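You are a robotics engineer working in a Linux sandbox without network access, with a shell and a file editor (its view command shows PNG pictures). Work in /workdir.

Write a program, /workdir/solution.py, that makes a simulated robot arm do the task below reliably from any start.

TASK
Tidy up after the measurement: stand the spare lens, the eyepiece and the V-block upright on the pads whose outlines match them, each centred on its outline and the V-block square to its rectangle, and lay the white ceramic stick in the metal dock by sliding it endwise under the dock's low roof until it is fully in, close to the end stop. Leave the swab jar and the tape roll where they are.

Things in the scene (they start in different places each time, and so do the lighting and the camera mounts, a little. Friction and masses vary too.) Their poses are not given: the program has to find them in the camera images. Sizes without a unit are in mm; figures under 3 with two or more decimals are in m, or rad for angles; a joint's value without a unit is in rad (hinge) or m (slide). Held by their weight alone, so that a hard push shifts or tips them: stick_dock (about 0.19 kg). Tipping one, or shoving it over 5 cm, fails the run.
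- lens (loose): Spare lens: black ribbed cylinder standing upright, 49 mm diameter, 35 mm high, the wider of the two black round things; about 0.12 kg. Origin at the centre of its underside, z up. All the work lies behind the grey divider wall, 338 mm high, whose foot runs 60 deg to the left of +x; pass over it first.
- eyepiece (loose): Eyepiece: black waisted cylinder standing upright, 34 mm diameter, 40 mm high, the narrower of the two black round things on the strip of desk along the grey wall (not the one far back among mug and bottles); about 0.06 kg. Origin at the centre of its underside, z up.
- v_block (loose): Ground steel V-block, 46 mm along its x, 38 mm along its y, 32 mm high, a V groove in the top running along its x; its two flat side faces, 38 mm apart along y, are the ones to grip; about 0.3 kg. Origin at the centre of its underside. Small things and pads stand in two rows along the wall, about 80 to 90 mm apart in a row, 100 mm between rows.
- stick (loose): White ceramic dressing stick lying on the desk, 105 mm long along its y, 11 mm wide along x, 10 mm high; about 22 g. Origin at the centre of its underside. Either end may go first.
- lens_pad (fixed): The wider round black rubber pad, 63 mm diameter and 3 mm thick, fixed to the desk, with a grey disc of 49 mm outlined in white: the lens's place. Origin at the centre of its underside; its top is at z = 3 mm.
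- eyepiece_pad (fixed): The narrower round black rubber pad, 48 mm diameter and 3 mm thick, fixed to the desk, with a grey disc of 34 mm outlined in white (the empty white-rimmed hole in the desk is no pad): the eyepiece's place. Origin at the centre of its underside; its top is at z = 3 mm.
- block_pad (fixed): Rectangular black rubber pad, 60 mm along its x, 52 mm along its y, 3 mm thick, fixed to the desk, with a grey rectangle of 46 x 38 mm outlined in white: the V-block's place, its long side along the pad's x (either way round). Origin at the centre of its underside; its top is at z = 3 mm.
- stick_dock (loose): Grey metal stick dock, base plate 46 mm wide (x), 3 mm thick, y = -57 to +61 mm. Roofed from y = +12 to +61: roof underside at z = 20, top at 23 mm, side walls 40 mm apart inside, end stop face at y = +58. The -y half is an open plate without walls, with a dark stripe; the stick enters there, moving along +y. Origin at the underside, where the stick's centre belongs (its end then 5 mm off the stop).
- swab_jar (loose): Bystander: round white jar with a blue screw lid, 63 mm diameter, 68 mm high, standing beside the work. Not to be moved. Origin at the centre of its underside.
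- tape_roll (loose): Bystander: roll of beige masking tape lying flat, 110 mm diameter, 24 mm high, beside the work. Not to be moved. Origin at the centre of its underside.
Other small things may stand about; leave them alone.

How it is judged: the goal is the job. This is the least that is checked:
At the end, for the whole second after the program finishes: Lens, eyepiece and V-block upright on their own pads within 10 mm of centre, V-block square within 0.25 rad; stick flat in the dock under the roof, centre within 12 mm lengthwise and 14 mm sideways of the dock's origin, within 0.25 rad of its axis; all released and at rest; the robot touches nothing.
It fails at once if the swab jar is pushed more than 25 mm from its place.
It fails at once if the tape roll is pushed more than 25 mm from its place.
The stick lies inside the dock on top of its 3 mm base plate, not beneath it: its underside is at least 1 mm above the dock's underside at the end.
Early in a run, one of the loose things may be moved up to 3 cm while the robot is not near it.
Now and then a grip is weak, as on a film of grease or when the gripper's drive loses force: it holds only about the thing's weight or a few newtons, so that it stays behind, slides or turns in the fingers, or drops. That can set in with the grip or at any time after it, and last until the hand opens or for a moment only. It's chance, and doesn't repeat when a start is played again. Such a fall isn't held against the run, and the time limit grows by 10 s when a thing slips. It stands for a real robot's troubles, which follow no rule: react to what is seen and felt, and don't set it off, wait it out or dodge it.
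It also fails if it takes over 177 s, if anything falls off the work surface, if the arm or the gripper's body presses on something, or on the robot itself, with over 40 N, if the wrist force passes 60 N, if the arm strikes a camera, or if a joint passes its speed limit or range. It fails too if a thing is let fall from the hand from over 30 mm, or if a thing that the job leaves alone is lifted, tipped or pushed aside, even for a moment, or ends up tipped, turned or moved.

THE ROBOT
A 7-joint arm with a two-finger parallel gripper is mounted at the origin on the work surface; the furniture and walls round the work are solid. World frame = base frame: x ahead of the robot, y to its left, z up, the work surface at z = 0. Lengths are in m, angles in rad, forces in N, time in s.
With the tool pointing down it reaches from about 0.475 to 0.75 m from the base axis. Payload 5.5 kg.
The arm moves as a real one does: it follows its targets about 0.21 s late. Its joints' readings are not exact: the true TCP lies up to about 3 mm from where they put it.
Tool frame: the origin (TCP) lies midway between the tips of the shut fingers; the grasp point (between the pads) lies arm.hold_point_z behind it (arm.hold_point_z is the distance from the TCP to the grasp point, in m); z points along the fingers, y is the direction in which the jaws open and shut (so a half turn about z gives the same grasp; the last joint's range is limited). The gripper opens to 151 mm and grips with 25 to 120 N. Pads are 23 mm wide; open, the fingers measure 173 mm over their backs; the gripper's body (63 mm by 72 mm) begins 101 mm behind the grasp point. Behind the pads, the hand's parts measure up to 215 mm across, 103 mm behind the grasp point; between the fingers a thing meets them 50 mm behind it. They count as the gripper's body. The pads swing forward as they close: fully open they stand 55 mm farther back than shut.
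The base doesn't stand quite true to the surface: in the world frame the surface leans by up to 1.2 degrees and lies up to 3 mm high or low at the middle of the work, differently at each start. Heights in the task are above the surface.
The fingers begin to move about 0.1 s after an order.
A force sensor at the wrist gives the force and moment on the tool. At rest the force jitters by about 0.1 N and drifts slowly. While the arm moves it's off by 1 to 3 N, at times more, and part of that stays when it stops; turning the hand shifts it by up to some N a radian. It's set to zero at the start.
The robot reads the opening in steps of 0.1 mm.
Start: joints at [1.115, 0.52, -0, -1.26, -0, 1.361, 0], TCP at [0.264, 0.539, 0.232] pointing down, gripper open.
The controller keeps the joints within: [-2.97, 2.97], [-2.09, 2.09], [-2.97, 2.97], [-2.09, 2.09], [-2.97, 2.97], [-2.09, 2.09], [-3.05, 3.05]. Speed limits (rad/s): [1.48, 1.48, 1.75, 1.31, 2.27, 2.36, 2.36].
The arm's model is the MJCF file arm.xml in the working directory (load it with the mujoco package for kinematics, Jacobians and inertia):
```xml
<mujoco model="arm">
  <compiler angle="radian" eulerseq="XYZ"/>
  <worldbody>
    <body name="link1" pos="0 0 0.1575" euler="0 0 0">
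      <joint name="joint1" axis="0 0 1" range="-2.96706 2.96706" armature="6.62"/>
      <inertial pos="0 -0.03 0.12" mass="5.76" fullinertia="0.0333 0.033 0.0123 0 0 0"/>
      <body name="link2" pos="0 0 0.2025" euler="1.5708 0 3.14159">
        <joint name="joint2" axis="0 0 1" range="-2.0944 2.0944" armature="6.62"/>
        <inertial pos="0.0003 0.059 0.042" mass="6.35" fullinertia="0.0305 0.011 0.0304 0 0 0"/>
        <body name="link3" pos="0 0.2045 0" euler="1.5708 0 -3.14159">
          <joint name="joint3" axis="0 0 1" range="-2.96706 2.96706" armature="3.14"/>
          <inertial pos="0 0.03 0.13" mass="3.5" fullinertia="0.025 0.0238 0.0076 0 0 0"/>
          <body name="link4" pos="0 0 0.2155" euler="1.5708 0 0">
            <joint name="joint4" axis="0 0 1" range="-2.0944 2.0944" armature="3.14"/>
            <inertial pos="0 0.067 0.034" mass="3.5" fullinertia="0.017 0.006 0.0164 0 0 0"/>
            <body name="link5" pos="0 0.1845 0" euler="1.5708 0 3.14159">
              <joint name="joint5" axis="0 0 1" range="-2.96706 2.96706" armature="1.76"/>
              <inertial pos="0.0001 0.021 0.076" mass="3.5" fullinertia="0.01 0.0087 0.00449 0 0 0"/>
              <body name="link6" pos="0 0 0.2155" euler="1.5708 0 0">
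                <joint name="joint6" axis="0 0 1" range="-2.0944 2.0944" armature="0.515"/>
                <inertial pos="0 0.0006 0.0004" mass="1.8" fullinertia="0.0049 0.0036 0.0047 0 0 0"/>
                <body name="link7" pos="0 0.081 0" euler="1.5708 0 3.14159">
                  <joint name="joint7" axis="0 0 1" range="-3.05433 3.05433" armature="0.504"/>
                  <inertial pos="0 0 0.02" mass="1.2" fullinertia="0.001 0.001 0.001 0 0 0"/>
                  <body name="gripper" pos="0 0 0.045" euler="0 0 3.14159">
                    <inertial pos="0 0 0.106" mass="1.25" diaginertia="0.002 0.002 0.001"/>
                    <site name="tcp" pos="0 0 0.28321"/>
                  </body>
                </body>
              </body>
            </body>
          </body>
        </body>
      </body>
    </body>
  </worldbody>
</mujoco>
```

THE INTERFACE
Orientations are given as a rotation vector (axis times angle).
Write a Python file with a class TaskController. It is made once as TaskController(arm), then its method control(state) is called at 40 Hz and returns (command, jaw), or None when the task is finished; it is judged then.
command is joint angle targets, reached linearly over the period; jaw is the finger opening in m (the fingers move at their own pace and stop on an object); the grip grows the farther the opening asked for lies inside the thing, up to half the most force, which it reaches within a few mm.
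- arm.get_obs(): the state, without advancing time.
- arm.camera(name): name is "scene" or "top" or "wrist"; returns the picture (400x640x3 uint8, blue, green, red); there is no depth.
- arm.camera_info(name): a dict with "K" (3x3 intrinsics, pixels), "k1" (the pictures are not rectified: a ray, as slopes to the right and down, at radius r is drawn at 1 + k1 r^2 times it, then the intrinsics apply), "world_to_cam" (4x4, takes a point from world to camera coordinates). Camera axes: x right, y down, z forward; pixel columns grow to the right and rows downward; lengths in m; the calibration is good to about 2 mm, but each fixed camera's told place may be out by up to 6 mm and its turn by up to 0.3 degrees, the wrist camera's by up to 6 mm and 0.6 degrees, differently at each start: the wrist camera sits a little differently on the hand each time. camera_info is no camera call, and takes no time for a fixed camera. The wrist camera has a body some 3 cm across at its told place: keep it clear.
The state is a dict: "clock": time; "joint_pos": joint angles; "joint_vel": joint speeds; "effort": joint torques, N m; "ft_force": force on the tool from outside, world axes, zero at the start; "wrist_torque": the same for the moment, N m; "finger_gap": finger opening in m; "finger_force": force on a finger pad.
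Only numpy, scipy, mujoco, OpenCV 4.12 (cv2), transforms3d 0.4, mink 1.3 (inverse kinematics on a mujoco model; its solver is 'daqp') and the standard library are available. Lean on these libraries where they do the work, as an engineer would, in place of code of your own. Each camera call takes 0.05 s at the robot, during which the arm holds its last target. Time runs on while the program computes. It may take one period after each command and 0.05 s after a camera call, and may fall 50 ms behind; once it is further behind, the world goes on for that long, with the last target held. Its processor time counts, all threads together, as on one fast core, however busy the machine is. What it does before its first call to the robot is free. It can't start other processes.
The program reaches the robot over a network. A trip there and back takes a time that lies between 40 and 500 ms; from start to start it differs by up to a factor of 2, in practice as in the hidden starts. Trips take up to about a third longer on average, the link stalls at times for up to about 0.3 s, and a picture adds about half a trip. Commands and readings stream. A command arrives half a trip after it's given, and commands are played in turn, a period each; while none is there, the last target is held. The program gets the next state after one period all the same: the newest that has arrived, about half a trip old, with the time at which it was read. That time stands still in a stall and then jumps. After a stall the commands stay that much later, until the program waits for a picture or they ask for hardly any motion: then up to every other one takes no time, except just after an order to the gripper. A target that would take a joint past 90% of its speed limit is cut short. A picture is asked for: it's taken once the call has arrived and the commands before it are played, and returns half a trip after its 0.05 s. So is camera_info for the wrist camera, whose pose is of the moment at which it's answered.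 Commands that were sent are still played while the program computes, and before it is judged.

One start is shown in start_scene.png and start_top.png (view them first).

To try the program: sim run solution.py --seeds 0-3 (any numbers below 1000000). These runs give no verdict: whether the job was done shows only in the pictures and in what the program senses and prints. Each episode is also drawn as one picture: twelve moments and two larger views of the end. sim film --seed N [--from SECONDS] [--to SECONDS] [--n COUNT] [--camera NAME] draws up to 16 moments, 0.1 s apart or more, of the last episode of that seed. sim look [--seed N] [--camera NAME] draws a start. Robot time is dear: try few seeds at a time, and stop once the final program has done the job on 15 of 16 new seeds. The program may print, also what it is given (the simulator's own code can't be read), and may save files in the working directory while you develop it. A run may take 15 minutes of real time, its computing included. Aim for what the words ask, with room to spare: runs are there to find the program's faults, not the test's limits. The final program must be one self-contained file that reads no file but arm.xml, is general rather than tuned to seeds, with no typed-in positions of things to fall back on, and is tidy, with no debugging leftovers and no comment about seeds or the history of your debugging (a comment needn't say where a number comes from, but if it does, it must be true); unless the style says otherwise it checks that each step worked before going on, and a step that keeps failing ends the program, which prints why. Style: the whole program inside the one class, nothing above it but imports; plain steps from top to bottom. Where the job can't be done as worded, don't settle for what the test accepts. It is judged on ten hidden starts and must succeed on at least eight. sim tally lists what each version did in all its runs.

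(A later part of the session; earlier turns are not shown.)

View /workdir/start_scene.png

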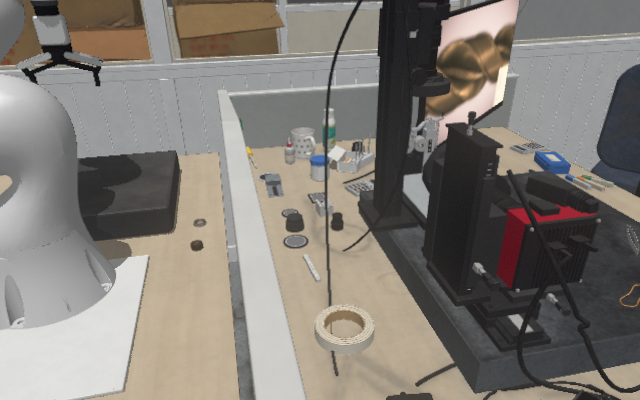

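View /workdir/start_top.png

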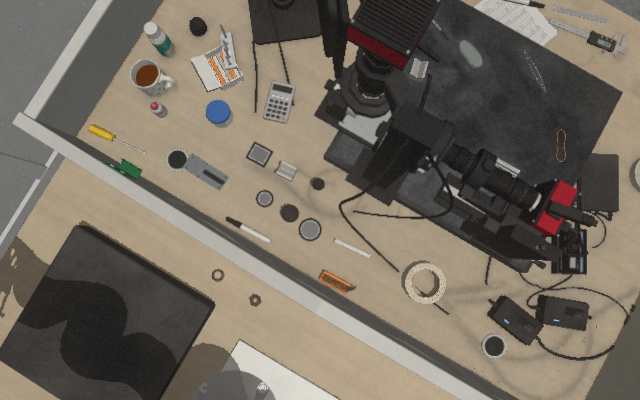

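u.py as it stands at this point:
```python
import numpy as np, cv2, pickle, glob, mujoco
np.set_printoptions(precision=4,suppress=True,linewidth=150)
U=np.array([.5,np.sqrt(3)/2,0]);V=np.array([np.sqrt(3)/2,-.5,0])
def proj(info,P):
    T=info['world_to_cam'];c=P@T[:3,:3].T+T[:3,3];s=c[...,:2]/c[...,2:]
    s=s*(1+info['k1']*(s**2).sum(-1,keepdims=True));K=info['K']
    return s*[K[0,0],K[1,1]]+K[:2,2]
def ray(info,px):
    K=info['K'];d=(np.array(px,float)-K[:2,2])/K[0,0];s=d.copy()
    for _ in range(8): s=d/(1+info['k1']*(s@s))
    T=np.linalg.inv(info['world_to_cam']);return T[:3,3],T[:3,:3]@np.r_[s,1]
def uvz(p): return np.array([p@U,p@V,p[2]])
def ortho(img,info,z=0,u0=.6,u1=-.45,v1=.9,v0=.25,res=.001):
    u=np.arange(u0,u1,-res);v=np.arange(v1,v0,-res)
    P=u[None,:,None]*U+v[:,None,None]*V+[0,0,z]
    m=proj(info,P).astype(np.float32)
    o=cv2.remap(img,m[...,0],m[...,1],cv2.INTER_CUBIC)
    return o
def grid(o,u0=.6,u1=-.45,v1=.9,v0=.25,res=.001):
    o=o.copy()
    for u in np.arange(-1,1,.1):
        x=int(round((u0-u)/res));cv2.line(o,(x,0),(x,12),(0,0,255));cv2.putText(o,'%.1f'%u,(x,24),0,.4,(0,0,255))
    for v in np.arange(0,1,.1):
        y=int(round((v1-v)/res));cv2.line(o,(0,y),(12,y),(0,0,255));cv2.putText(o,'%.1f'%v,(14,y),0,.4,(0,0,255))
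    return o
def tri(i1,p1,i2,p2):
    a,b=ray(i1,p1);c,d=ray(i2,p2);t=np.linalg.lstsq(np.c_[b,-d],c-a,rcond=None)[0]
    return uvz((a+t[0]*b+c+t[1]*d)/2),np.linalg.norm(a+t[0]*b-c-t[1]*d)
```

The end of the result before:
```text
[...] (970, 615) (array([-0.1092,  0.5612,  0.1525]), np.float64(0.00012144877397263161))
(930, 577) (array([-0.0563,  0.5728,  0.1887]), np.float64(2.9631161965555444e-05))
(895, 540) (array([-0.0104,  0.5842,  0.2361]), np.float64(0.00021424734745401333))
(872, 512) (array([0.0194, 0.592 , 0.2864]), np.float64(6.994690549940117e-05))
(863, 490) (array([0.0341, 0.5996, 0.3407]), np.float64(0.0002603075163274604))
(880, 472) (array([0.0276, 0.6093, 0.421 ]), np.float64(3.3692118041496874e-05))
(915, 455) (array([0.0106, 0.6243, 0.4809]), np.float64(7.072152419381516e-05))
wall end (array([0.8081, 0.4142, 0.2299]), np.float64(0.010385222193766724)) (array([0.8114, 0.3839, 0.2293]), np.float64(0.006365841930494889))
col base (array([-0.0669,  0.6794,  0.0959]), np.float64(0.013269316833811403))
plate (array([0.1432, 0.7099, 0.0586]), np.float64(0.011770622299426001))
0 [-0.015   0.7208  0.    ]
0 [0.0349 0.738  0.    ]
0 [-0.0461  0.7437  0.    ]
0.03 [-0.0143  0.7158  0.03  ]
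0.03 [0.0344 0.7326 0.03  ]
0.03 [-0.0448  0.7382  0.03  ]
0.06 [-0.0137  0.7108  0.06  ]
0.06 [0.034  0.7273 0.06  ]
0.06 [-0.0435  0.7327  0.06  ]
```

```bash
cd /workdir; cat > explore.py <<'E'
import numpy as np, cv2, pickle, time, os, mujoco, mink
from scipy.spatial.transform import Rotation as Rot
class TaskController:
    def __init__(s, arm):
        s.arm=arm
        s.model=mujoco.MjModel.from_xml_path('arm.xml'); s.data=mujoco.MjData(s.model)
        s.cfg=mink.Configuration(s.model)
        s.task=mink.FrameTask('tcp','site',1.,1.); s.post=mink.PostureTask(s.model,cost=[0,0,.3,0,0,0,0]); s.post.set_target(np.zeros(7))
        s.W=np.eye(4); s.W[:3,:3]=Rot.from_euler('z',-30,degrees=True).as_matrix()
        s.g=s.run(); s.log=[]; s.pics=[]; s.jaw=.151
    def control(s,st):
        s.st=st
        r=next(s.g,None)
        if r is not None: s.log.append(np.r_[st['clock'],s.pose,s.fk(st['joint_pos'])[:3,3],st['ft_force'],st['finger_gap'],st['finger_force'],s.jaw])
        return r
    def fk(s,q):
        s.data.qpos[:]=q; mujoco.mj_kinematics(s.model,s.data)
        T=np.eye(4);T[:3,:3]=s.data.site_xmat[0].reshape(3,3);T[:3,3]=s.data.site_xpos[0]; return s.W.T@T
    def cmd(s,p):
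        T=np.eye(4);T[:3,:3]=Rot.from_euler('ZYX',[p[3],p[4],np.pi]).as_matrix();T[:3,3]=p[:3]
        s.task.set_target(mink.SE3.from_matrix(s.W@T))
        for _ in range(2): s.cfg.integrate_inplace(mink.solve_ik(s.cfg,[s.task,s.post],1.,'daqp',1e-8),1.)
        s.pose=np.array(p,float); return s.cfg.q.copy(),s.jaw
    def move(s,p,v=.25,guard=12):
        p=np.array(p,float);a=s.pose.copy();d=np.linalg.norm(p[:3]-a[:3])
        T=max(1.6*d/v,1.6*np.abs(p[3:]-a[3:]).max()/1.2,np.sqrt(6*d/1.),.2);n=int(T*40)+1;f0=s.st['ft_force']
        for t in np.arange(1,n+1)/n:
            if np.linalg.norm(s.st['ft_force']-f0)>guard: print('GUARD',s.pose,s.st['ft_force']);return False
            yield s.cmd(a+(p-a)*(.5-.5*np.cos(np.pi*t)))
        return True
    def wait(s,t):
        for _ in range(int(t*40)): yield s.cmd(s.pose)
    def pic(s,names=('wrist',)):
        yield from s.wait(.6)
        for n in names:
            im=s.arm.camera(n);o=s.arm.get_obs();s.pics.append((n,im,s.arm.camera_info(n),o,s.pose.copy()))
    def run(s):
        q=s.st['joint_pos'];s.cfg.update(q);T=s.fk(q);h=np.pi/2
        s.pose=np.r_[T[:3,3],np.arctan2(T[1,0],T[0,0]),0];print(s.pose)
        yield from s.pic(('top',))
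        s.jaw=.09
        yield from s.move([0,.58,.39,h,0])
        yield from s.move([.3,.48,.39,h,0])
        yield from s.move([.56,.3,.39,h,0])
        yield from s.pic()
        for p in ([.57,.3,.14,h,0],[.57,.15,.14,h,0],[.57,.25,.14,0,0],[.57,.25,.14,-h,0],[.57,.3,.10,-h,0],[.57,.2,.10,h,0]):
            yield from s.move(p); yield from s.pic()
        for j in (.151,.07,.04,.011,0):
            s.jaw=j; yield from s.wait(1.); yield from s.pic(('wrist','scene'))
        yield from s.move([.585,.31,.10,h,0])
        yield from s.move([.585,.31,.014,h,0]); yield from s.wait(.8)
        f0=s.st['ft_force'][2]
        while s.st['ft_force'][2]-f0<2 and s.pose[2]>-.012: yield s.cmd(s.pose-[0,0,.003/40,0,0])
        yield from s.wait(1.)
        yield from s.move([.585,.31,.10,h,0],guard=99)
        s.jaw=.04
        yield from s.move([.53,.1,.10,h,0]);yield from s.pic()
        ok=yield from s.move([.53,-.05,.10,h,0],.04,6);yield from s.pic(('wrist','scene','top'))
        if ok:
            ok=yield from s.move([.53,-.1,.05,h,0],.04,6);yield from s.pic(('wrist','scene'))
        pickle.dump((s.pics,np.array(s.log)),open('d/e.pkl','wb'))
E
sim run explore.py --seeds 0
```

```text
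seed 0: ran (62.69 s)
  peaks (forces smoothed over 0.04 s; joint_speed as a share of its limit): {'wrist_N': 30.85, 'joint_speed': 0.53}
  printed:
    [-0.04065334  0.59863332  0.23200442  1.63859472  0.        ]
seed 0 drawn, picture: /workdir/pics/film_7_0.png
1 run
```

```bash
cd /workdir; cat > a3.py <<'E'
from u import *
P,L=pickle.load(open('d/e.pkl','rb'))
w=[p[1] for p in P if p[0]=='wrist'];print(len(w))
w+= [w[0]*0]*3
cv2.imwrite('o1.png',np.vstack([np.hstack(w[i:i+2]) for i in (0,2,4,6)]))
cv2.imwrite('o2.png',np.vstack([np.hstack(w[i:i+2]) for i in (8,10,12,14)]))
s=[cv2.resize(p[1][:300,150:400],None,fx=1.6,fy=1.6) for p in P if p[0]=='scene']+[np.zeros((480,400,3),np.uint8)]
cv2.imwrite('s.png',np.vstack([np.hstack(s[:4]),np.hstack(s[4:8])]))
i=np.where(L[:,3]<.0135)[0]
print(L[i[::4]][:,[0,3,8,9,10,11]][-45:])
print(L[-420::15][:,[0,2,3,9,10,11]])
for p in P:
  if p[0]=='wrist': print(p[3]['clock'],p[3]['finger_gap'],p[3]['finger_force'],p[3]['ft_force'])
j=np.where(np.diff(L[:,14])!=0)[0]
print(L[j[1]:j[1]+60:3][:,[0,12,14]])
E
python a3.py
```

View /workdir/o1.png

View /workdir/o2.png

View /workdir/s.png

```text
15
[[41.9083  0.0135  0.014   0.2842  0.2634  0.1339]
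 [42.0083  0.0132  0.014   0.2861  0.2435  0.1498]
 [42.1167  0.0129  0.014   0.3119  0.2602  0.0803]
 [42.2083  0.0126  0.0139  0.4973  0.4394  0.0778]
 [42.325   0.0123  0.0136  0.3766  0.0826  0.1607]
 [42.4167  0.012   0.0133  0.2076  0.1156  0.0296]
 [42.525   0.0117  0.013   0.2522  0.0606  0.1989]
 [42.6167  0.0114  0.0128  0.3424  0.1335  0.2754]
 [42.7     0.0111  0.0125  0.4529  0.1277  0.1974]
 [42.8167  0.0108  0.0122  0.5697  0.2955  0.0362]
 [42.925   0.0105  0.0118  0.2496  0.1016  0.1397]
 [43.0167  0.0102  0.0116  0.2853  0.1886  0.1976]
 [43.1083  0.0099  0.0113  0.2631  0.2815  0.1997]
 [43.2167  0.0096  0.011   0.3311  0.1276  0.2999]
 [43.3167  0.0093  0.0107  0.301   0.1522  0.3111]
 [43.4167  0.009   0.0103  0.3102  0.2275  0.0314]
 [43.5167  0.0087  0.01    0.2832  0.2548  0.1366]
 [43.6     0.0084  0.0098  0.2284  0.1984  0.0958]
 [43.7083  0.0081  0.0095  0.3103  0.1684  0.1584]
 [43.8167  0.0078  0.0091  0.3015  0.3105  0.2233]
 [43.875   0.0075  0.009   0.3181  0.0846  0.2009]
 [44.025   0.0072  0.0085  0.396   0.0965  0.2256]
 [44.1167  0.0069  0.0083  0.3299  0.0441  0.1333]
 [44.2083  0.0066  0.0081  0.2833  0.0603  0.1287]
 [44.3167  0.0063  0.0077  0.209   0.1162  0.0898]
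 [44.4167  0.006   0.0074  0.0731  0.1084  0.0829]
 [44.5167  0.006   0.0072 -1.4895  0.105   7.9023]
 [44.6     0.006   0.0072 -3.0624 -0.018  13.6225]
 [44.7083  0.006   0.0071 -5.0041 -0.0777 21.0426]
 [44.8083  0.006   0.0071 -6.3439 -0.0336 26.1008]
 [44.9167  0.006   0.007  -7.0264  0.0143 28.4392]
 [45.0167  0.006   0.007  -7.2772 -0.1168 29.3564]
 [45.125   0.006   0.007  -7.3923 -0.0685 29.7489]
 [45.2167  0.006   0.007  -7.445  -0.0099 29.8711]
 [45.325   0.006   0.007  -7.5007 -0.0861 29.9221]
 [45.4167  0.006   0.007  -7.5085 -0.0938 29.9707]
 [45.5167  0.0098  0.007  -7.4923 -0.0841 29.9169]]
[[47.8     0.1     0.1    -0.2028 -0.7999 -0.0712]
 [48.1667  0.1     0.1     0.1046 -0.2528 -0.1605]
 [49.175   0.0988  0.1     0.2784  0.2172  0.1291]
 [49.5417  0.0947  0.1     0.3438  0.1516  0.1664]
 [49.9083  0.088   0.1     0.5244  0.206  -0.0024]
 [50.2917  0.0789  0.1     0.5931  0.2675  0.0099]
 [50.6417  0.0677  0.1     0.0136  0.3552 -0.0673]
 [51.0417  0.0549  0.1     0.2329 -0.0509  0.0191]
 [51.4     0.041   0.1     0.2495  0.1087  0.1055]
 [51.8     0.0265  0.1     0.4068  0.0066  0.2018]
 [52.1667  0.0119  0.1     0.4293  0.2213 -0.1314]
 [52.55   -0.0022  0.1     0.6364 -0.117   0.1303]
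 [52.9083 -0.0153  0.1     0.3797 -0.2087  0.1644]
 [53.3    -0.0268  0.1     0.3156  0.082   0.0595]
 [53.6667 -0.0364  0.1     0.5532  0.4205  0.0335]
 [54.025  -0.0436  0.1     0.2309  0.2637  0.1368]
 [54.4083 -0.0482  0.1     0.5108  0.4074  0.3839]
 [54.7917 -0.05    0.1     0.3529  0.173   0.1097]
 [55.1667 -0.05    0.1     0.3275  0.0823 -0.0534]
 [56.9    -0.0502  0.0998  0.4158  0.2591  0.1306]
 [57.275  -0.0533  0.0967  0.3843  0.2619  0.0699]
 [57.65   -0.0602  0.0898  0.1829  0.1503  0.113 ]
 [58.025  -0.0695  0.0805  0.5214  0.4781  0.3601]
 [58.4083 -0.0798  0.0702  0.543   0.5322  0.4754]
 [58.775  -0.0892  0.0608  0.2898  0.0773  0.2909]
 [59.1417 -0.0963  0.0537  0.5719 -0.0153  0.1951]
 [59.525  -0.0998  0.0502  0.2521 -0.1257  0.0249]
 [59.9    -0.1     0.05    0.6258  0.0896  0.033 ]]
7.0083 0.089973 0.0 [ 0.1725  0.1769 -0.0299]
9.8333 0.089973 0.0 [ 0.3018 -0.149   0.0365]
12.025 0.089973 0.0 [ 0.4552  0.0612 -0.1248]
15.3417 0.089973 0.0 [ 3.7283 -6.1103  0.0317]
18.675 0.089973 0.0 [-2.1252 -9.733   0.045 ]
20.4917 0.089973 0.0 [-2.2109 -9.538   0.0161]
25.9667 0.089973 0.0 [0.2482 0.1353 0.3459]
28.1833 0.150813 0.0 [0.3403 0.0947 0.241 ]
30.9333 0.069966 0.0 [0.3953 0.147  0.2452]
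33.55 0.040014 0.0 [0.4923 0.1639 0.2976]
36.1917 0.010997999999999999 0.0 [0.4041 0.1512 0.408 ]
38.8 -0.0 0.0 [0.4148 0.1144 0.4138]
48.6167 0.040014 0.0 [0.2707 0.0002 0.1364]
55.8333 0.040014 0.0 [ 0.3717  0.3876 -0.0843]
60.6833 0.040014 0.0 [0.5646 0.1886 0.0631]
[[25.525   0.09    0.09  ]
 [26.2333  0.09    0.151 ]
 [26.3333  0.09    0.151 ]
 [26.3917  0.09    0.151 ]
 [26.4833  0.09    0.151 ]
 [26.55    0.0925  0.151 ]
 [26.6333  0.1057  0.151 ]
 [26.7083  0.1176  0.151 ]
 [26.7833  0.1293  0.151 ]
 [26.85    0.1386  0.151 ]
 [26.9167  0.1462  0.151 ]
 [26.9167  0.1462  0.151 ]
 [26.9167  0.1462  0.151 ]
 [27.15    0.1508  0.151 ]
 [27.2333  0.1508  0.151 ]
 [27.3083  0.1508  0.151 ]
 [27.3833  0.1508  0.151 ]
 [27.4583  0.1508  0.151 ]
 [27.5333  0.1508  0.151 ]
 [27.5917  0.1508  0.151 ]]
```

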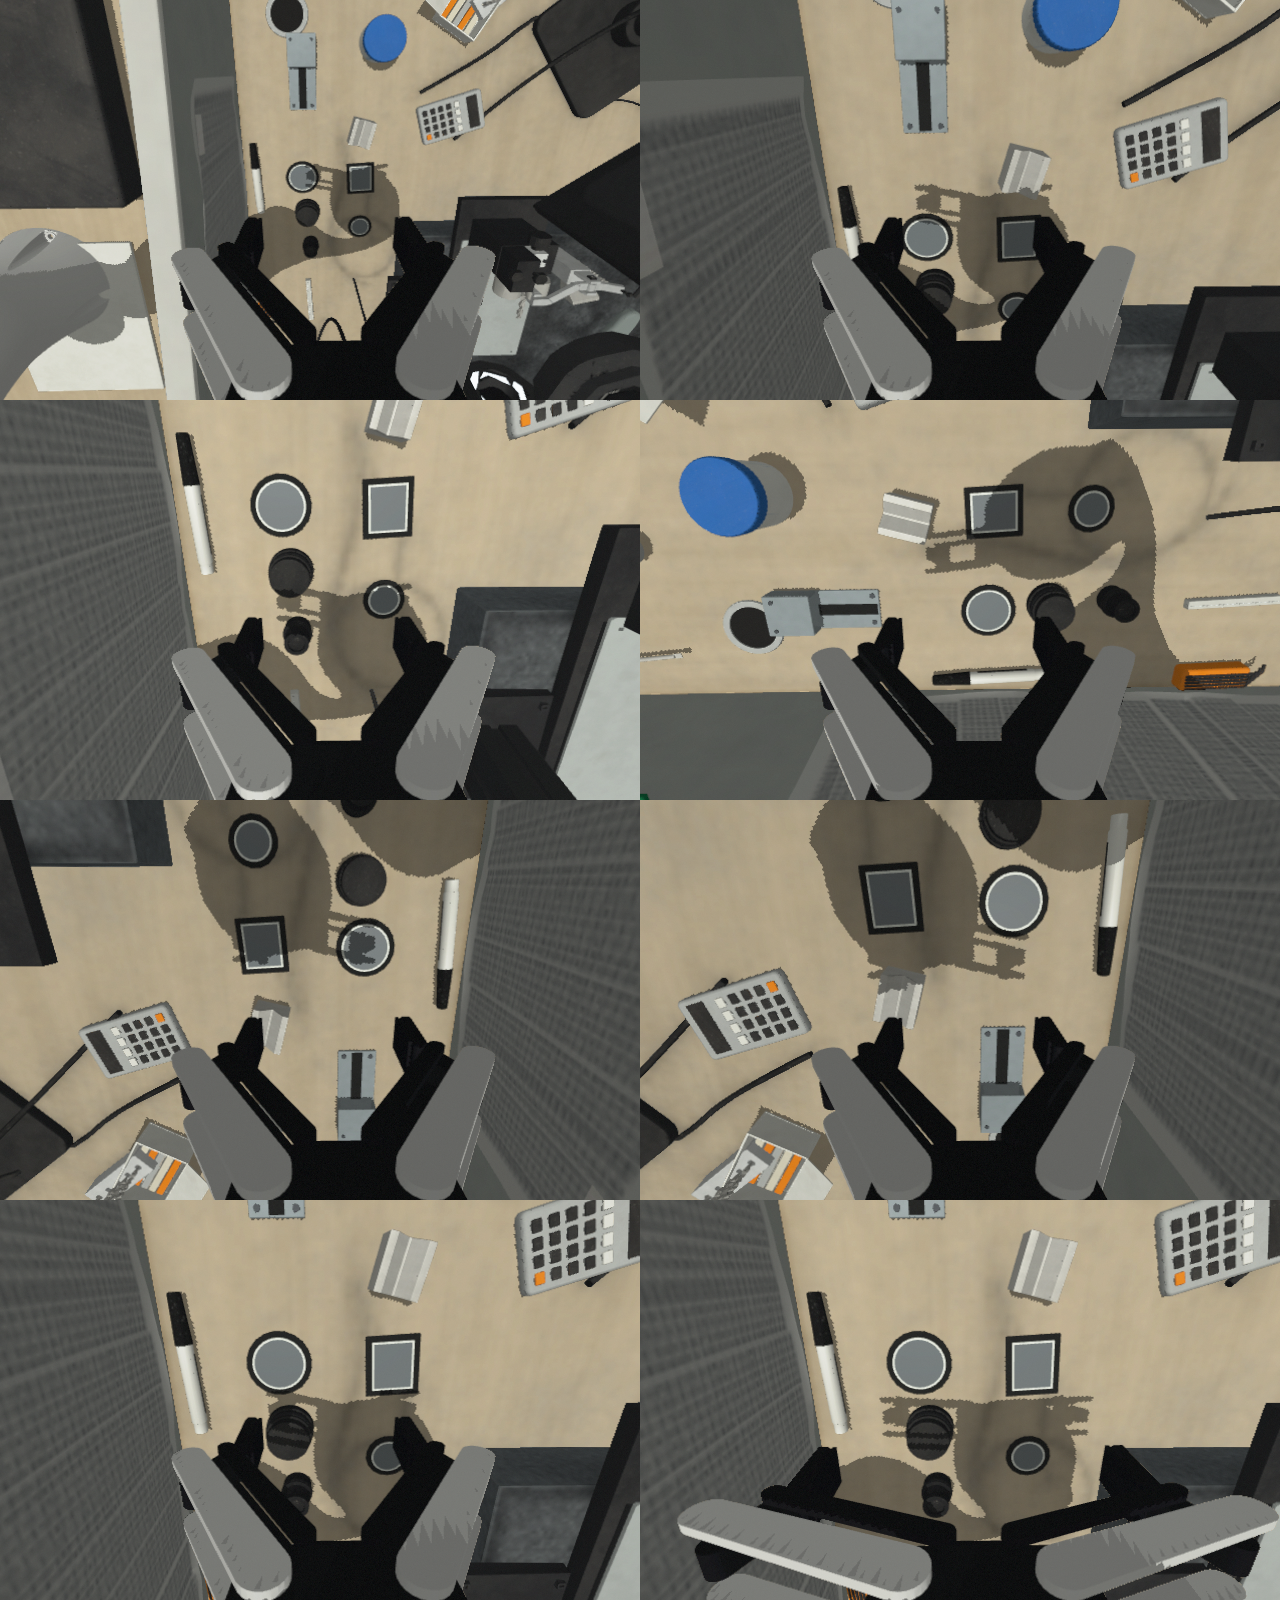

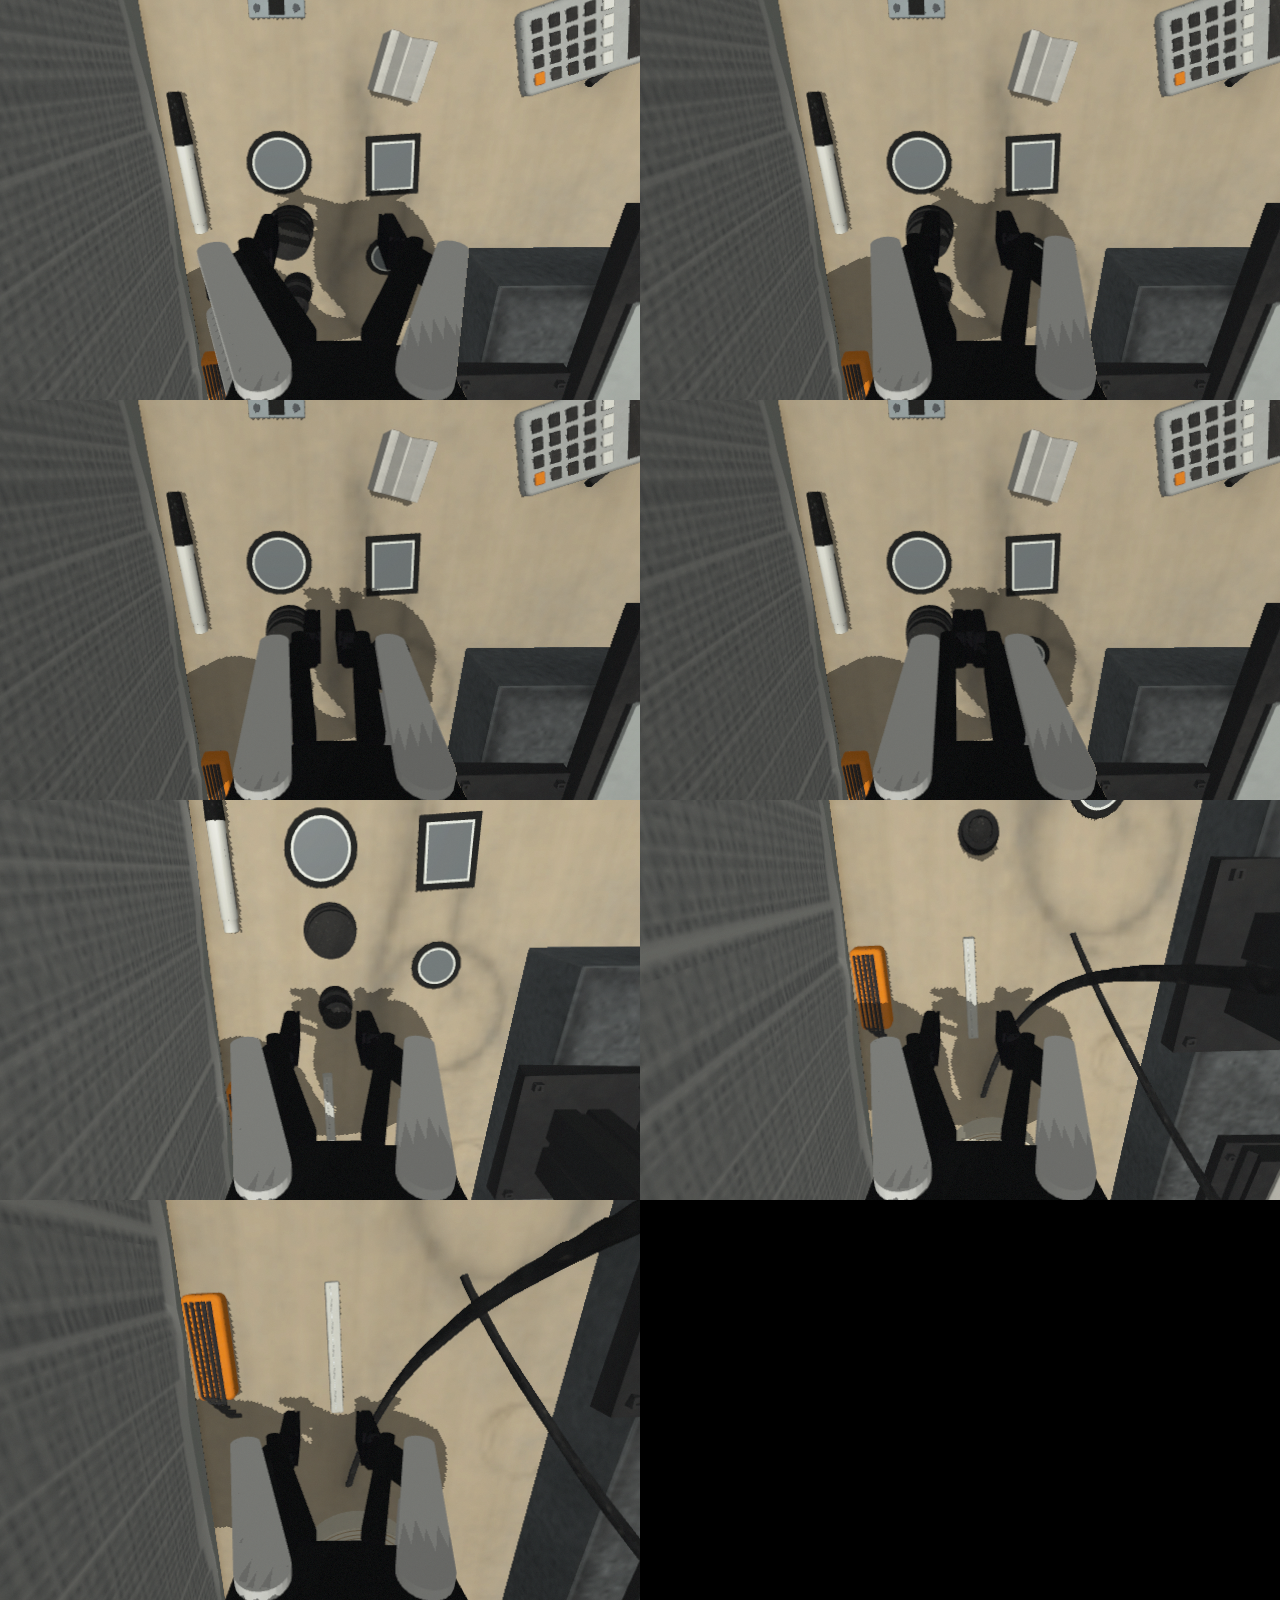

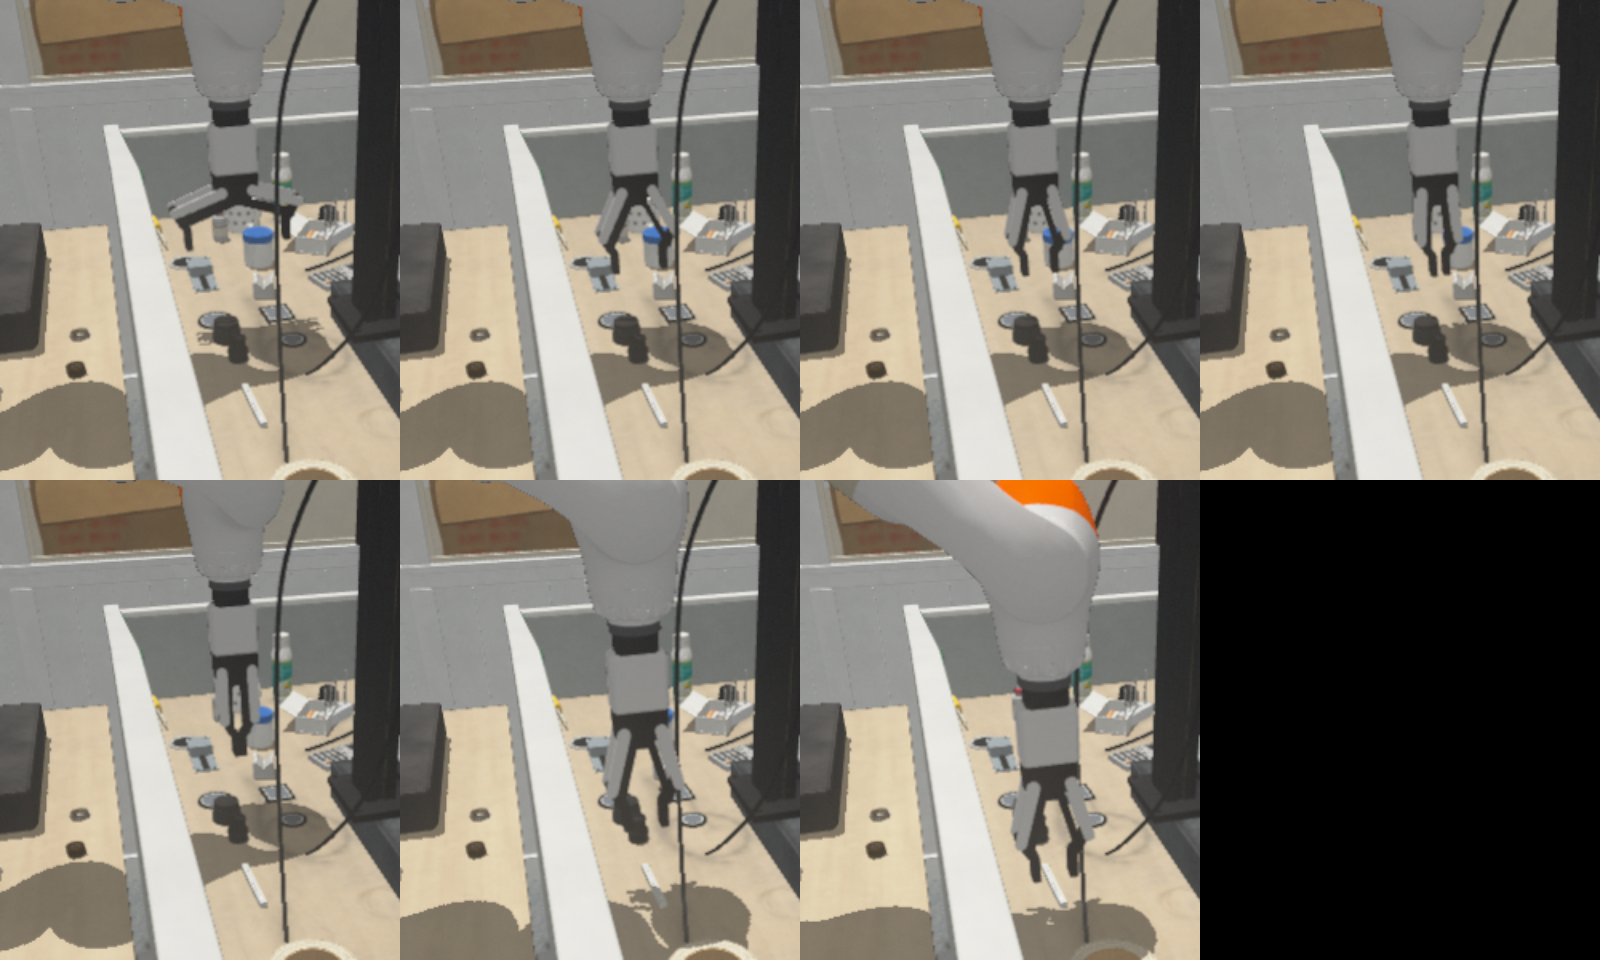

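```bash
cd /workdir; cat > a4.py <<'E'
from u import *
P,L=pickle.load(open('d/e.pkl','rb'))
w=[p[1] for p in P if p[0]=='wrist']
def tri3(im):
    f=im.astype(np.float32);c=(f[...,2]-f[...,0])/(f[...,2]+f[...,0]+10)
    g=(255*(f/255)**.55).astype(np.uint8)
    return np.vstack([g,cv2.cvtColor(np.clip(c*700+80,0,255).astype(np.uint8),cv2.COLOR_GRAY2BGR)])
a=tri3(w[3][60:260,80:560]);cv2.imwrite('o1.png',cv2.resize(a,None,fx=3.3,fy=3.3,interpolation=cv2.INTER_NEAREST))
for n,(i,x,y) in dict(desk=(3,300,40),sh=(3,400,60),lens=(3,415,212),eye=(3,487,210),padsh=(3,451,108),pad=(3,348,209),dock=(3,150,213),stripe=(3,205,208),v=(3,268,108),stick=(3,600,202),lenslit=(12,330,135),ring=(12,288,50)).items(): print(n,w[i][y-1:y+2,x-1:x+2].mean((0,1)))
t=[]
for f in sorted(glob.glob('d/p*')):
    d=pickle.load(open(f,'rb'));o=ortho(*d['top'],v1=.72,v0=.46,u0=.55,u1=-.2);t.append(tri3(o));print(np.median(o.reshape(-1,3),0))
cv2.imwrite('o2.png',np.vstack([np.hstack(t[i:i+2]) for i in (0,2,4)]))
E
python a4.py
```

View /workdir/o1.png

View /workdir/o2.png

```text
desk [143.1111 172.7778 187.5556]
sh [78.3333 92.3333 99.    ]
lens [48.8889 50.5556 51.5556]
eye [23.3333 23.8889 23.7778]
padsh [67.6667 67.4444 63.1111]
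pad [125.5556 125.6667 119.1111]
dock [155.5556 156.7778 146.8889]
stripe [37.7778 39.1111 38.3333]
v [163.2222 172.3333 173.    ]
stick [186.1111 196.5556 195.5556]
lenslit [50.4444 52.4444 53.    ]
ring [37.4444 39.3333 37.7778]
[139. 171. 194.]
[126. 160. 185.]
[138. 164. 185.]
[135. 164. 184.]
[141. 177. 205.]
[154. 188. 212.]
```

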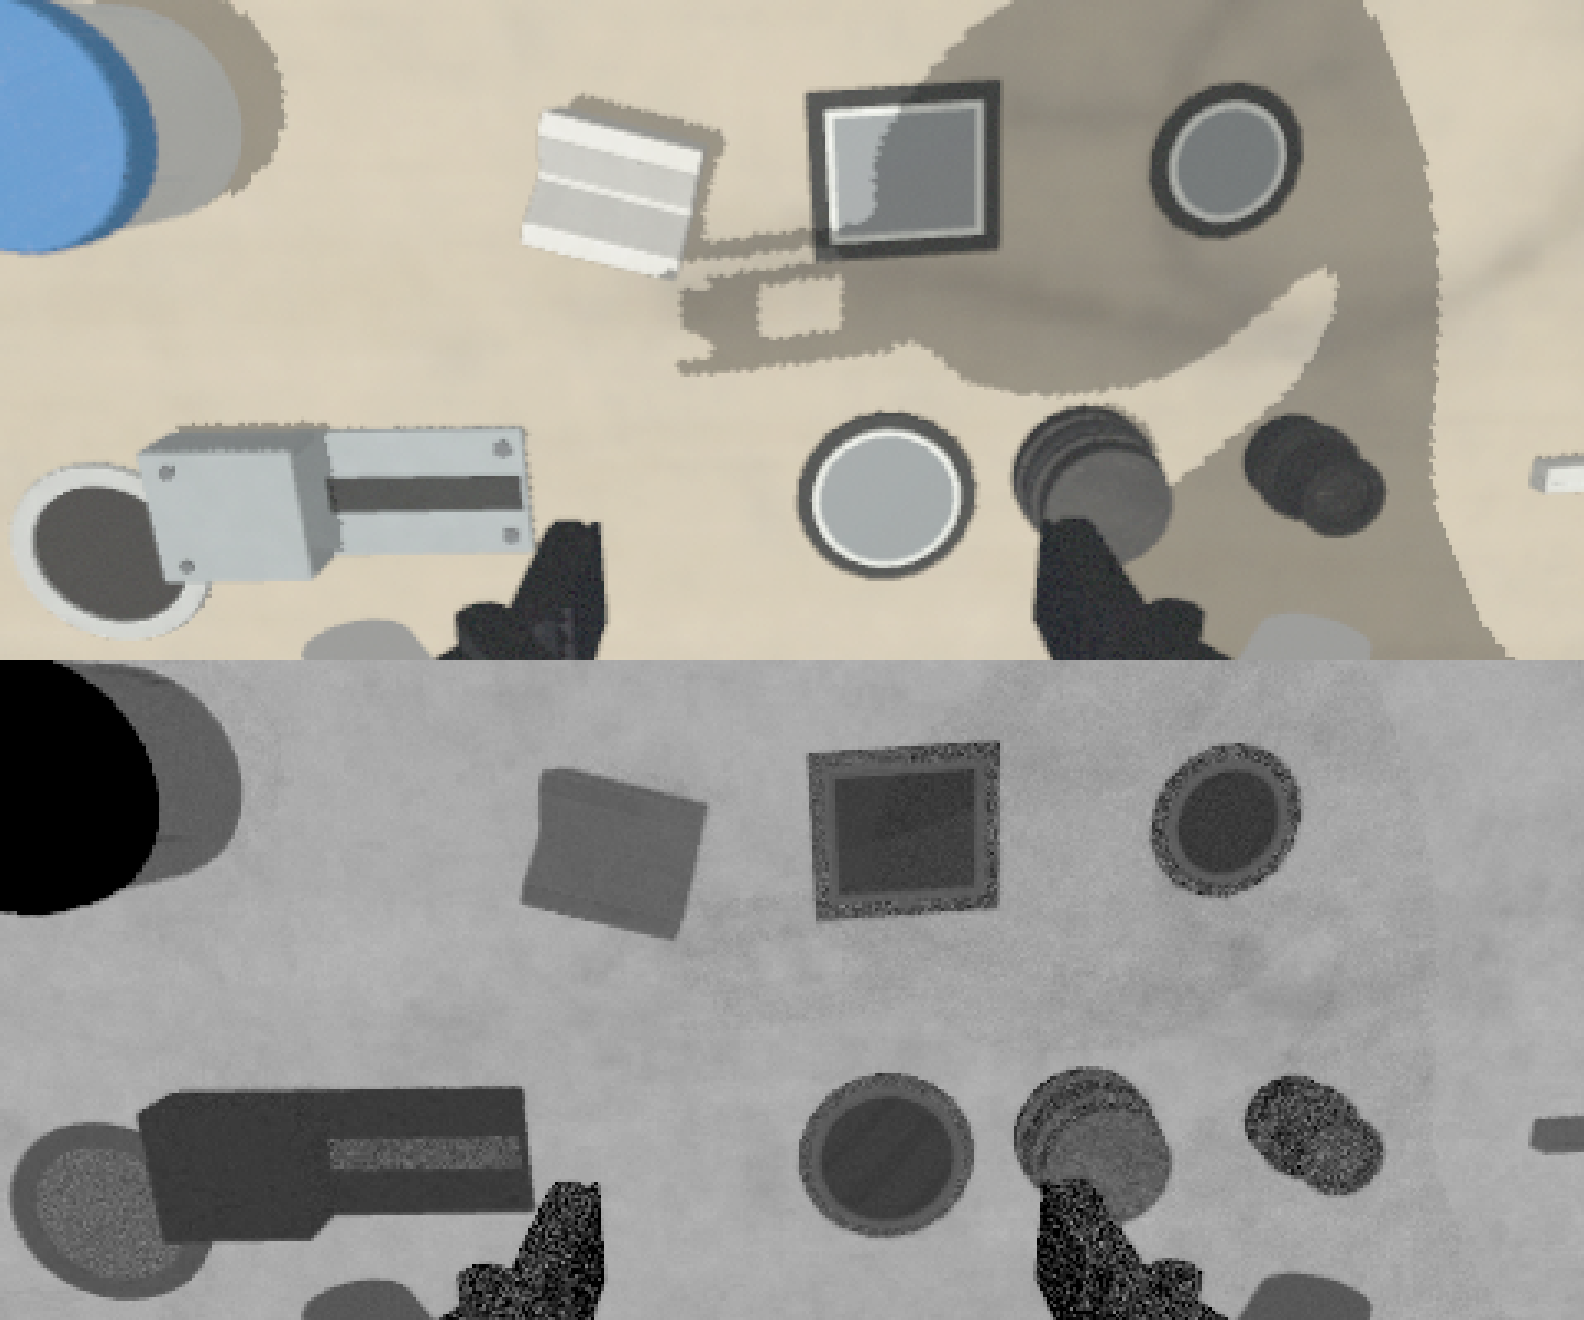

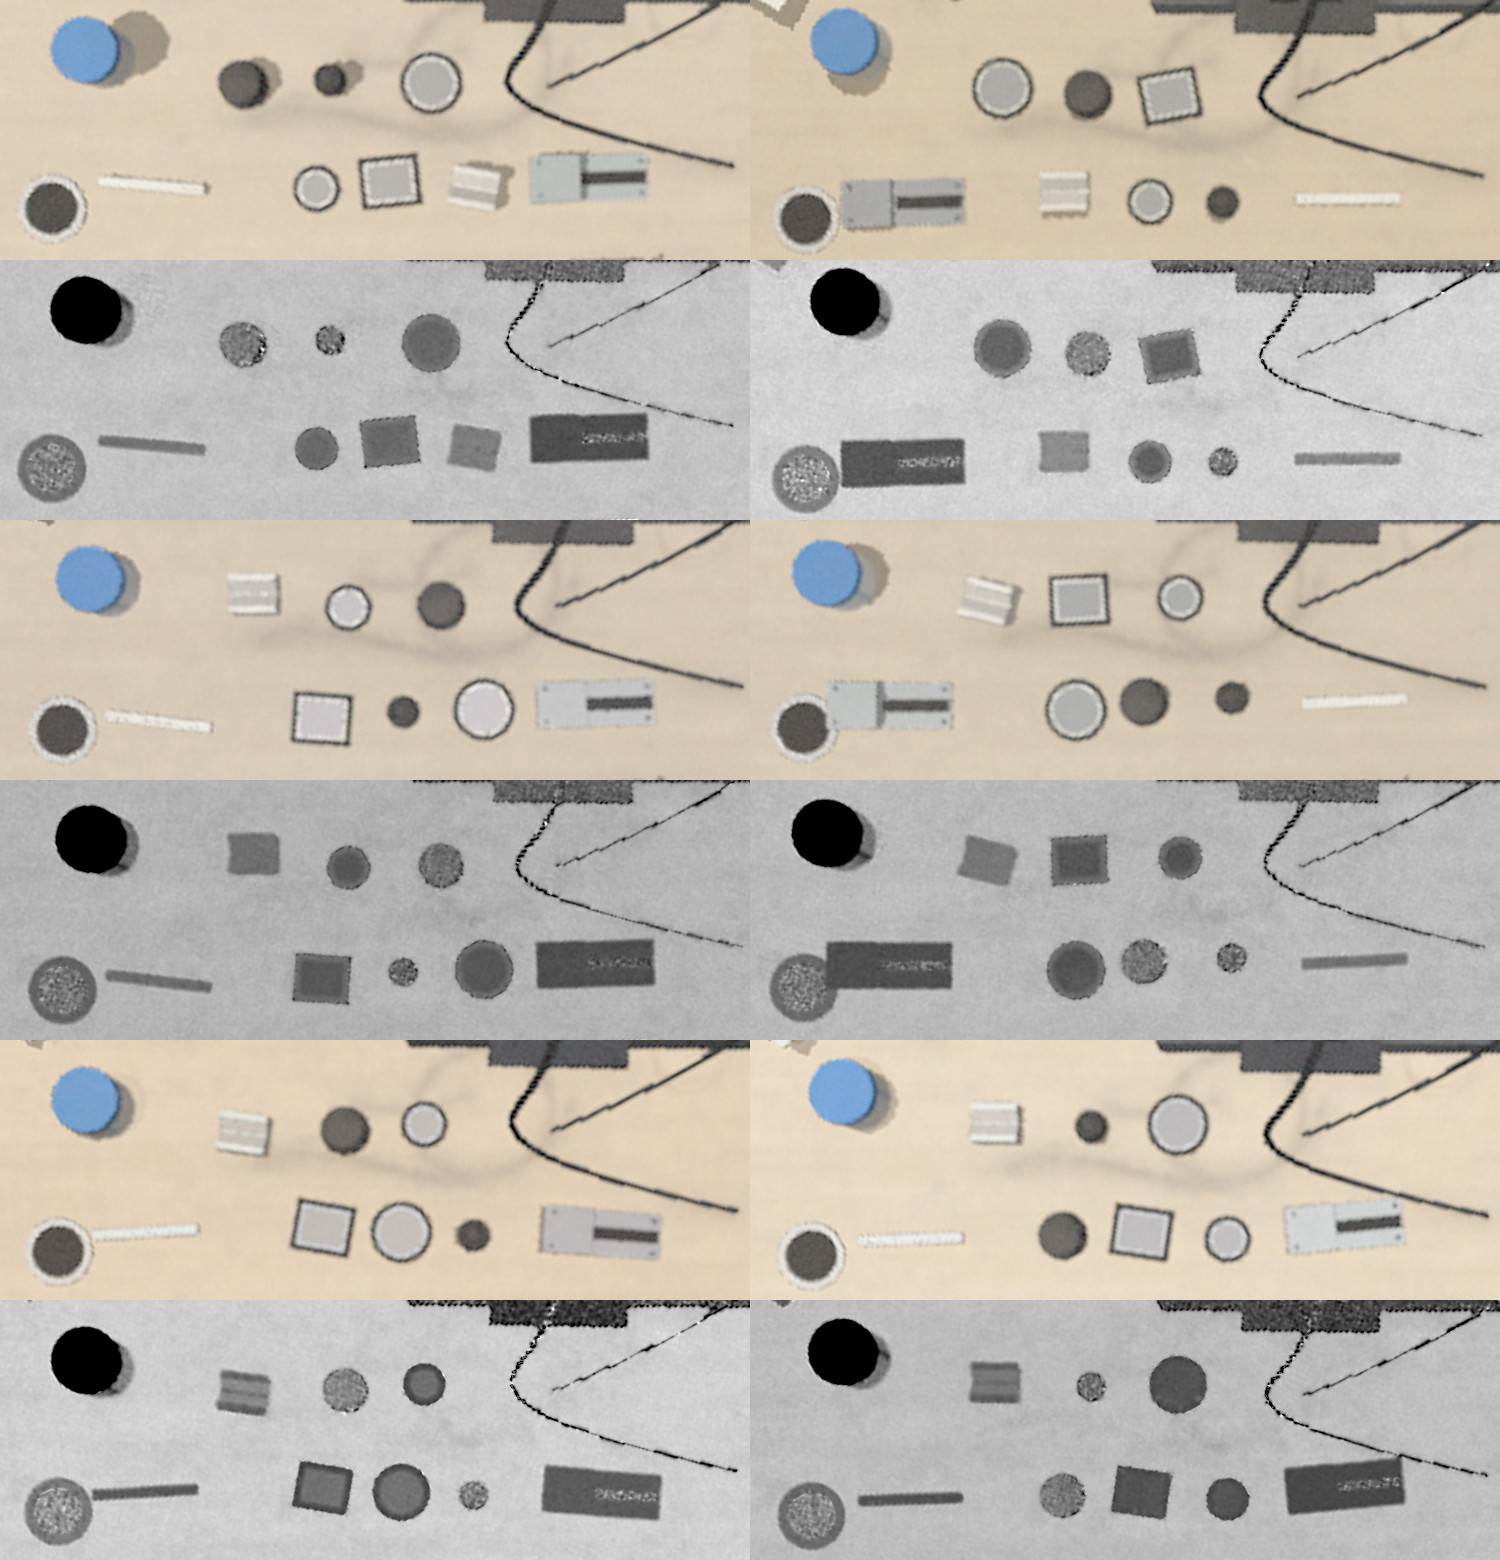

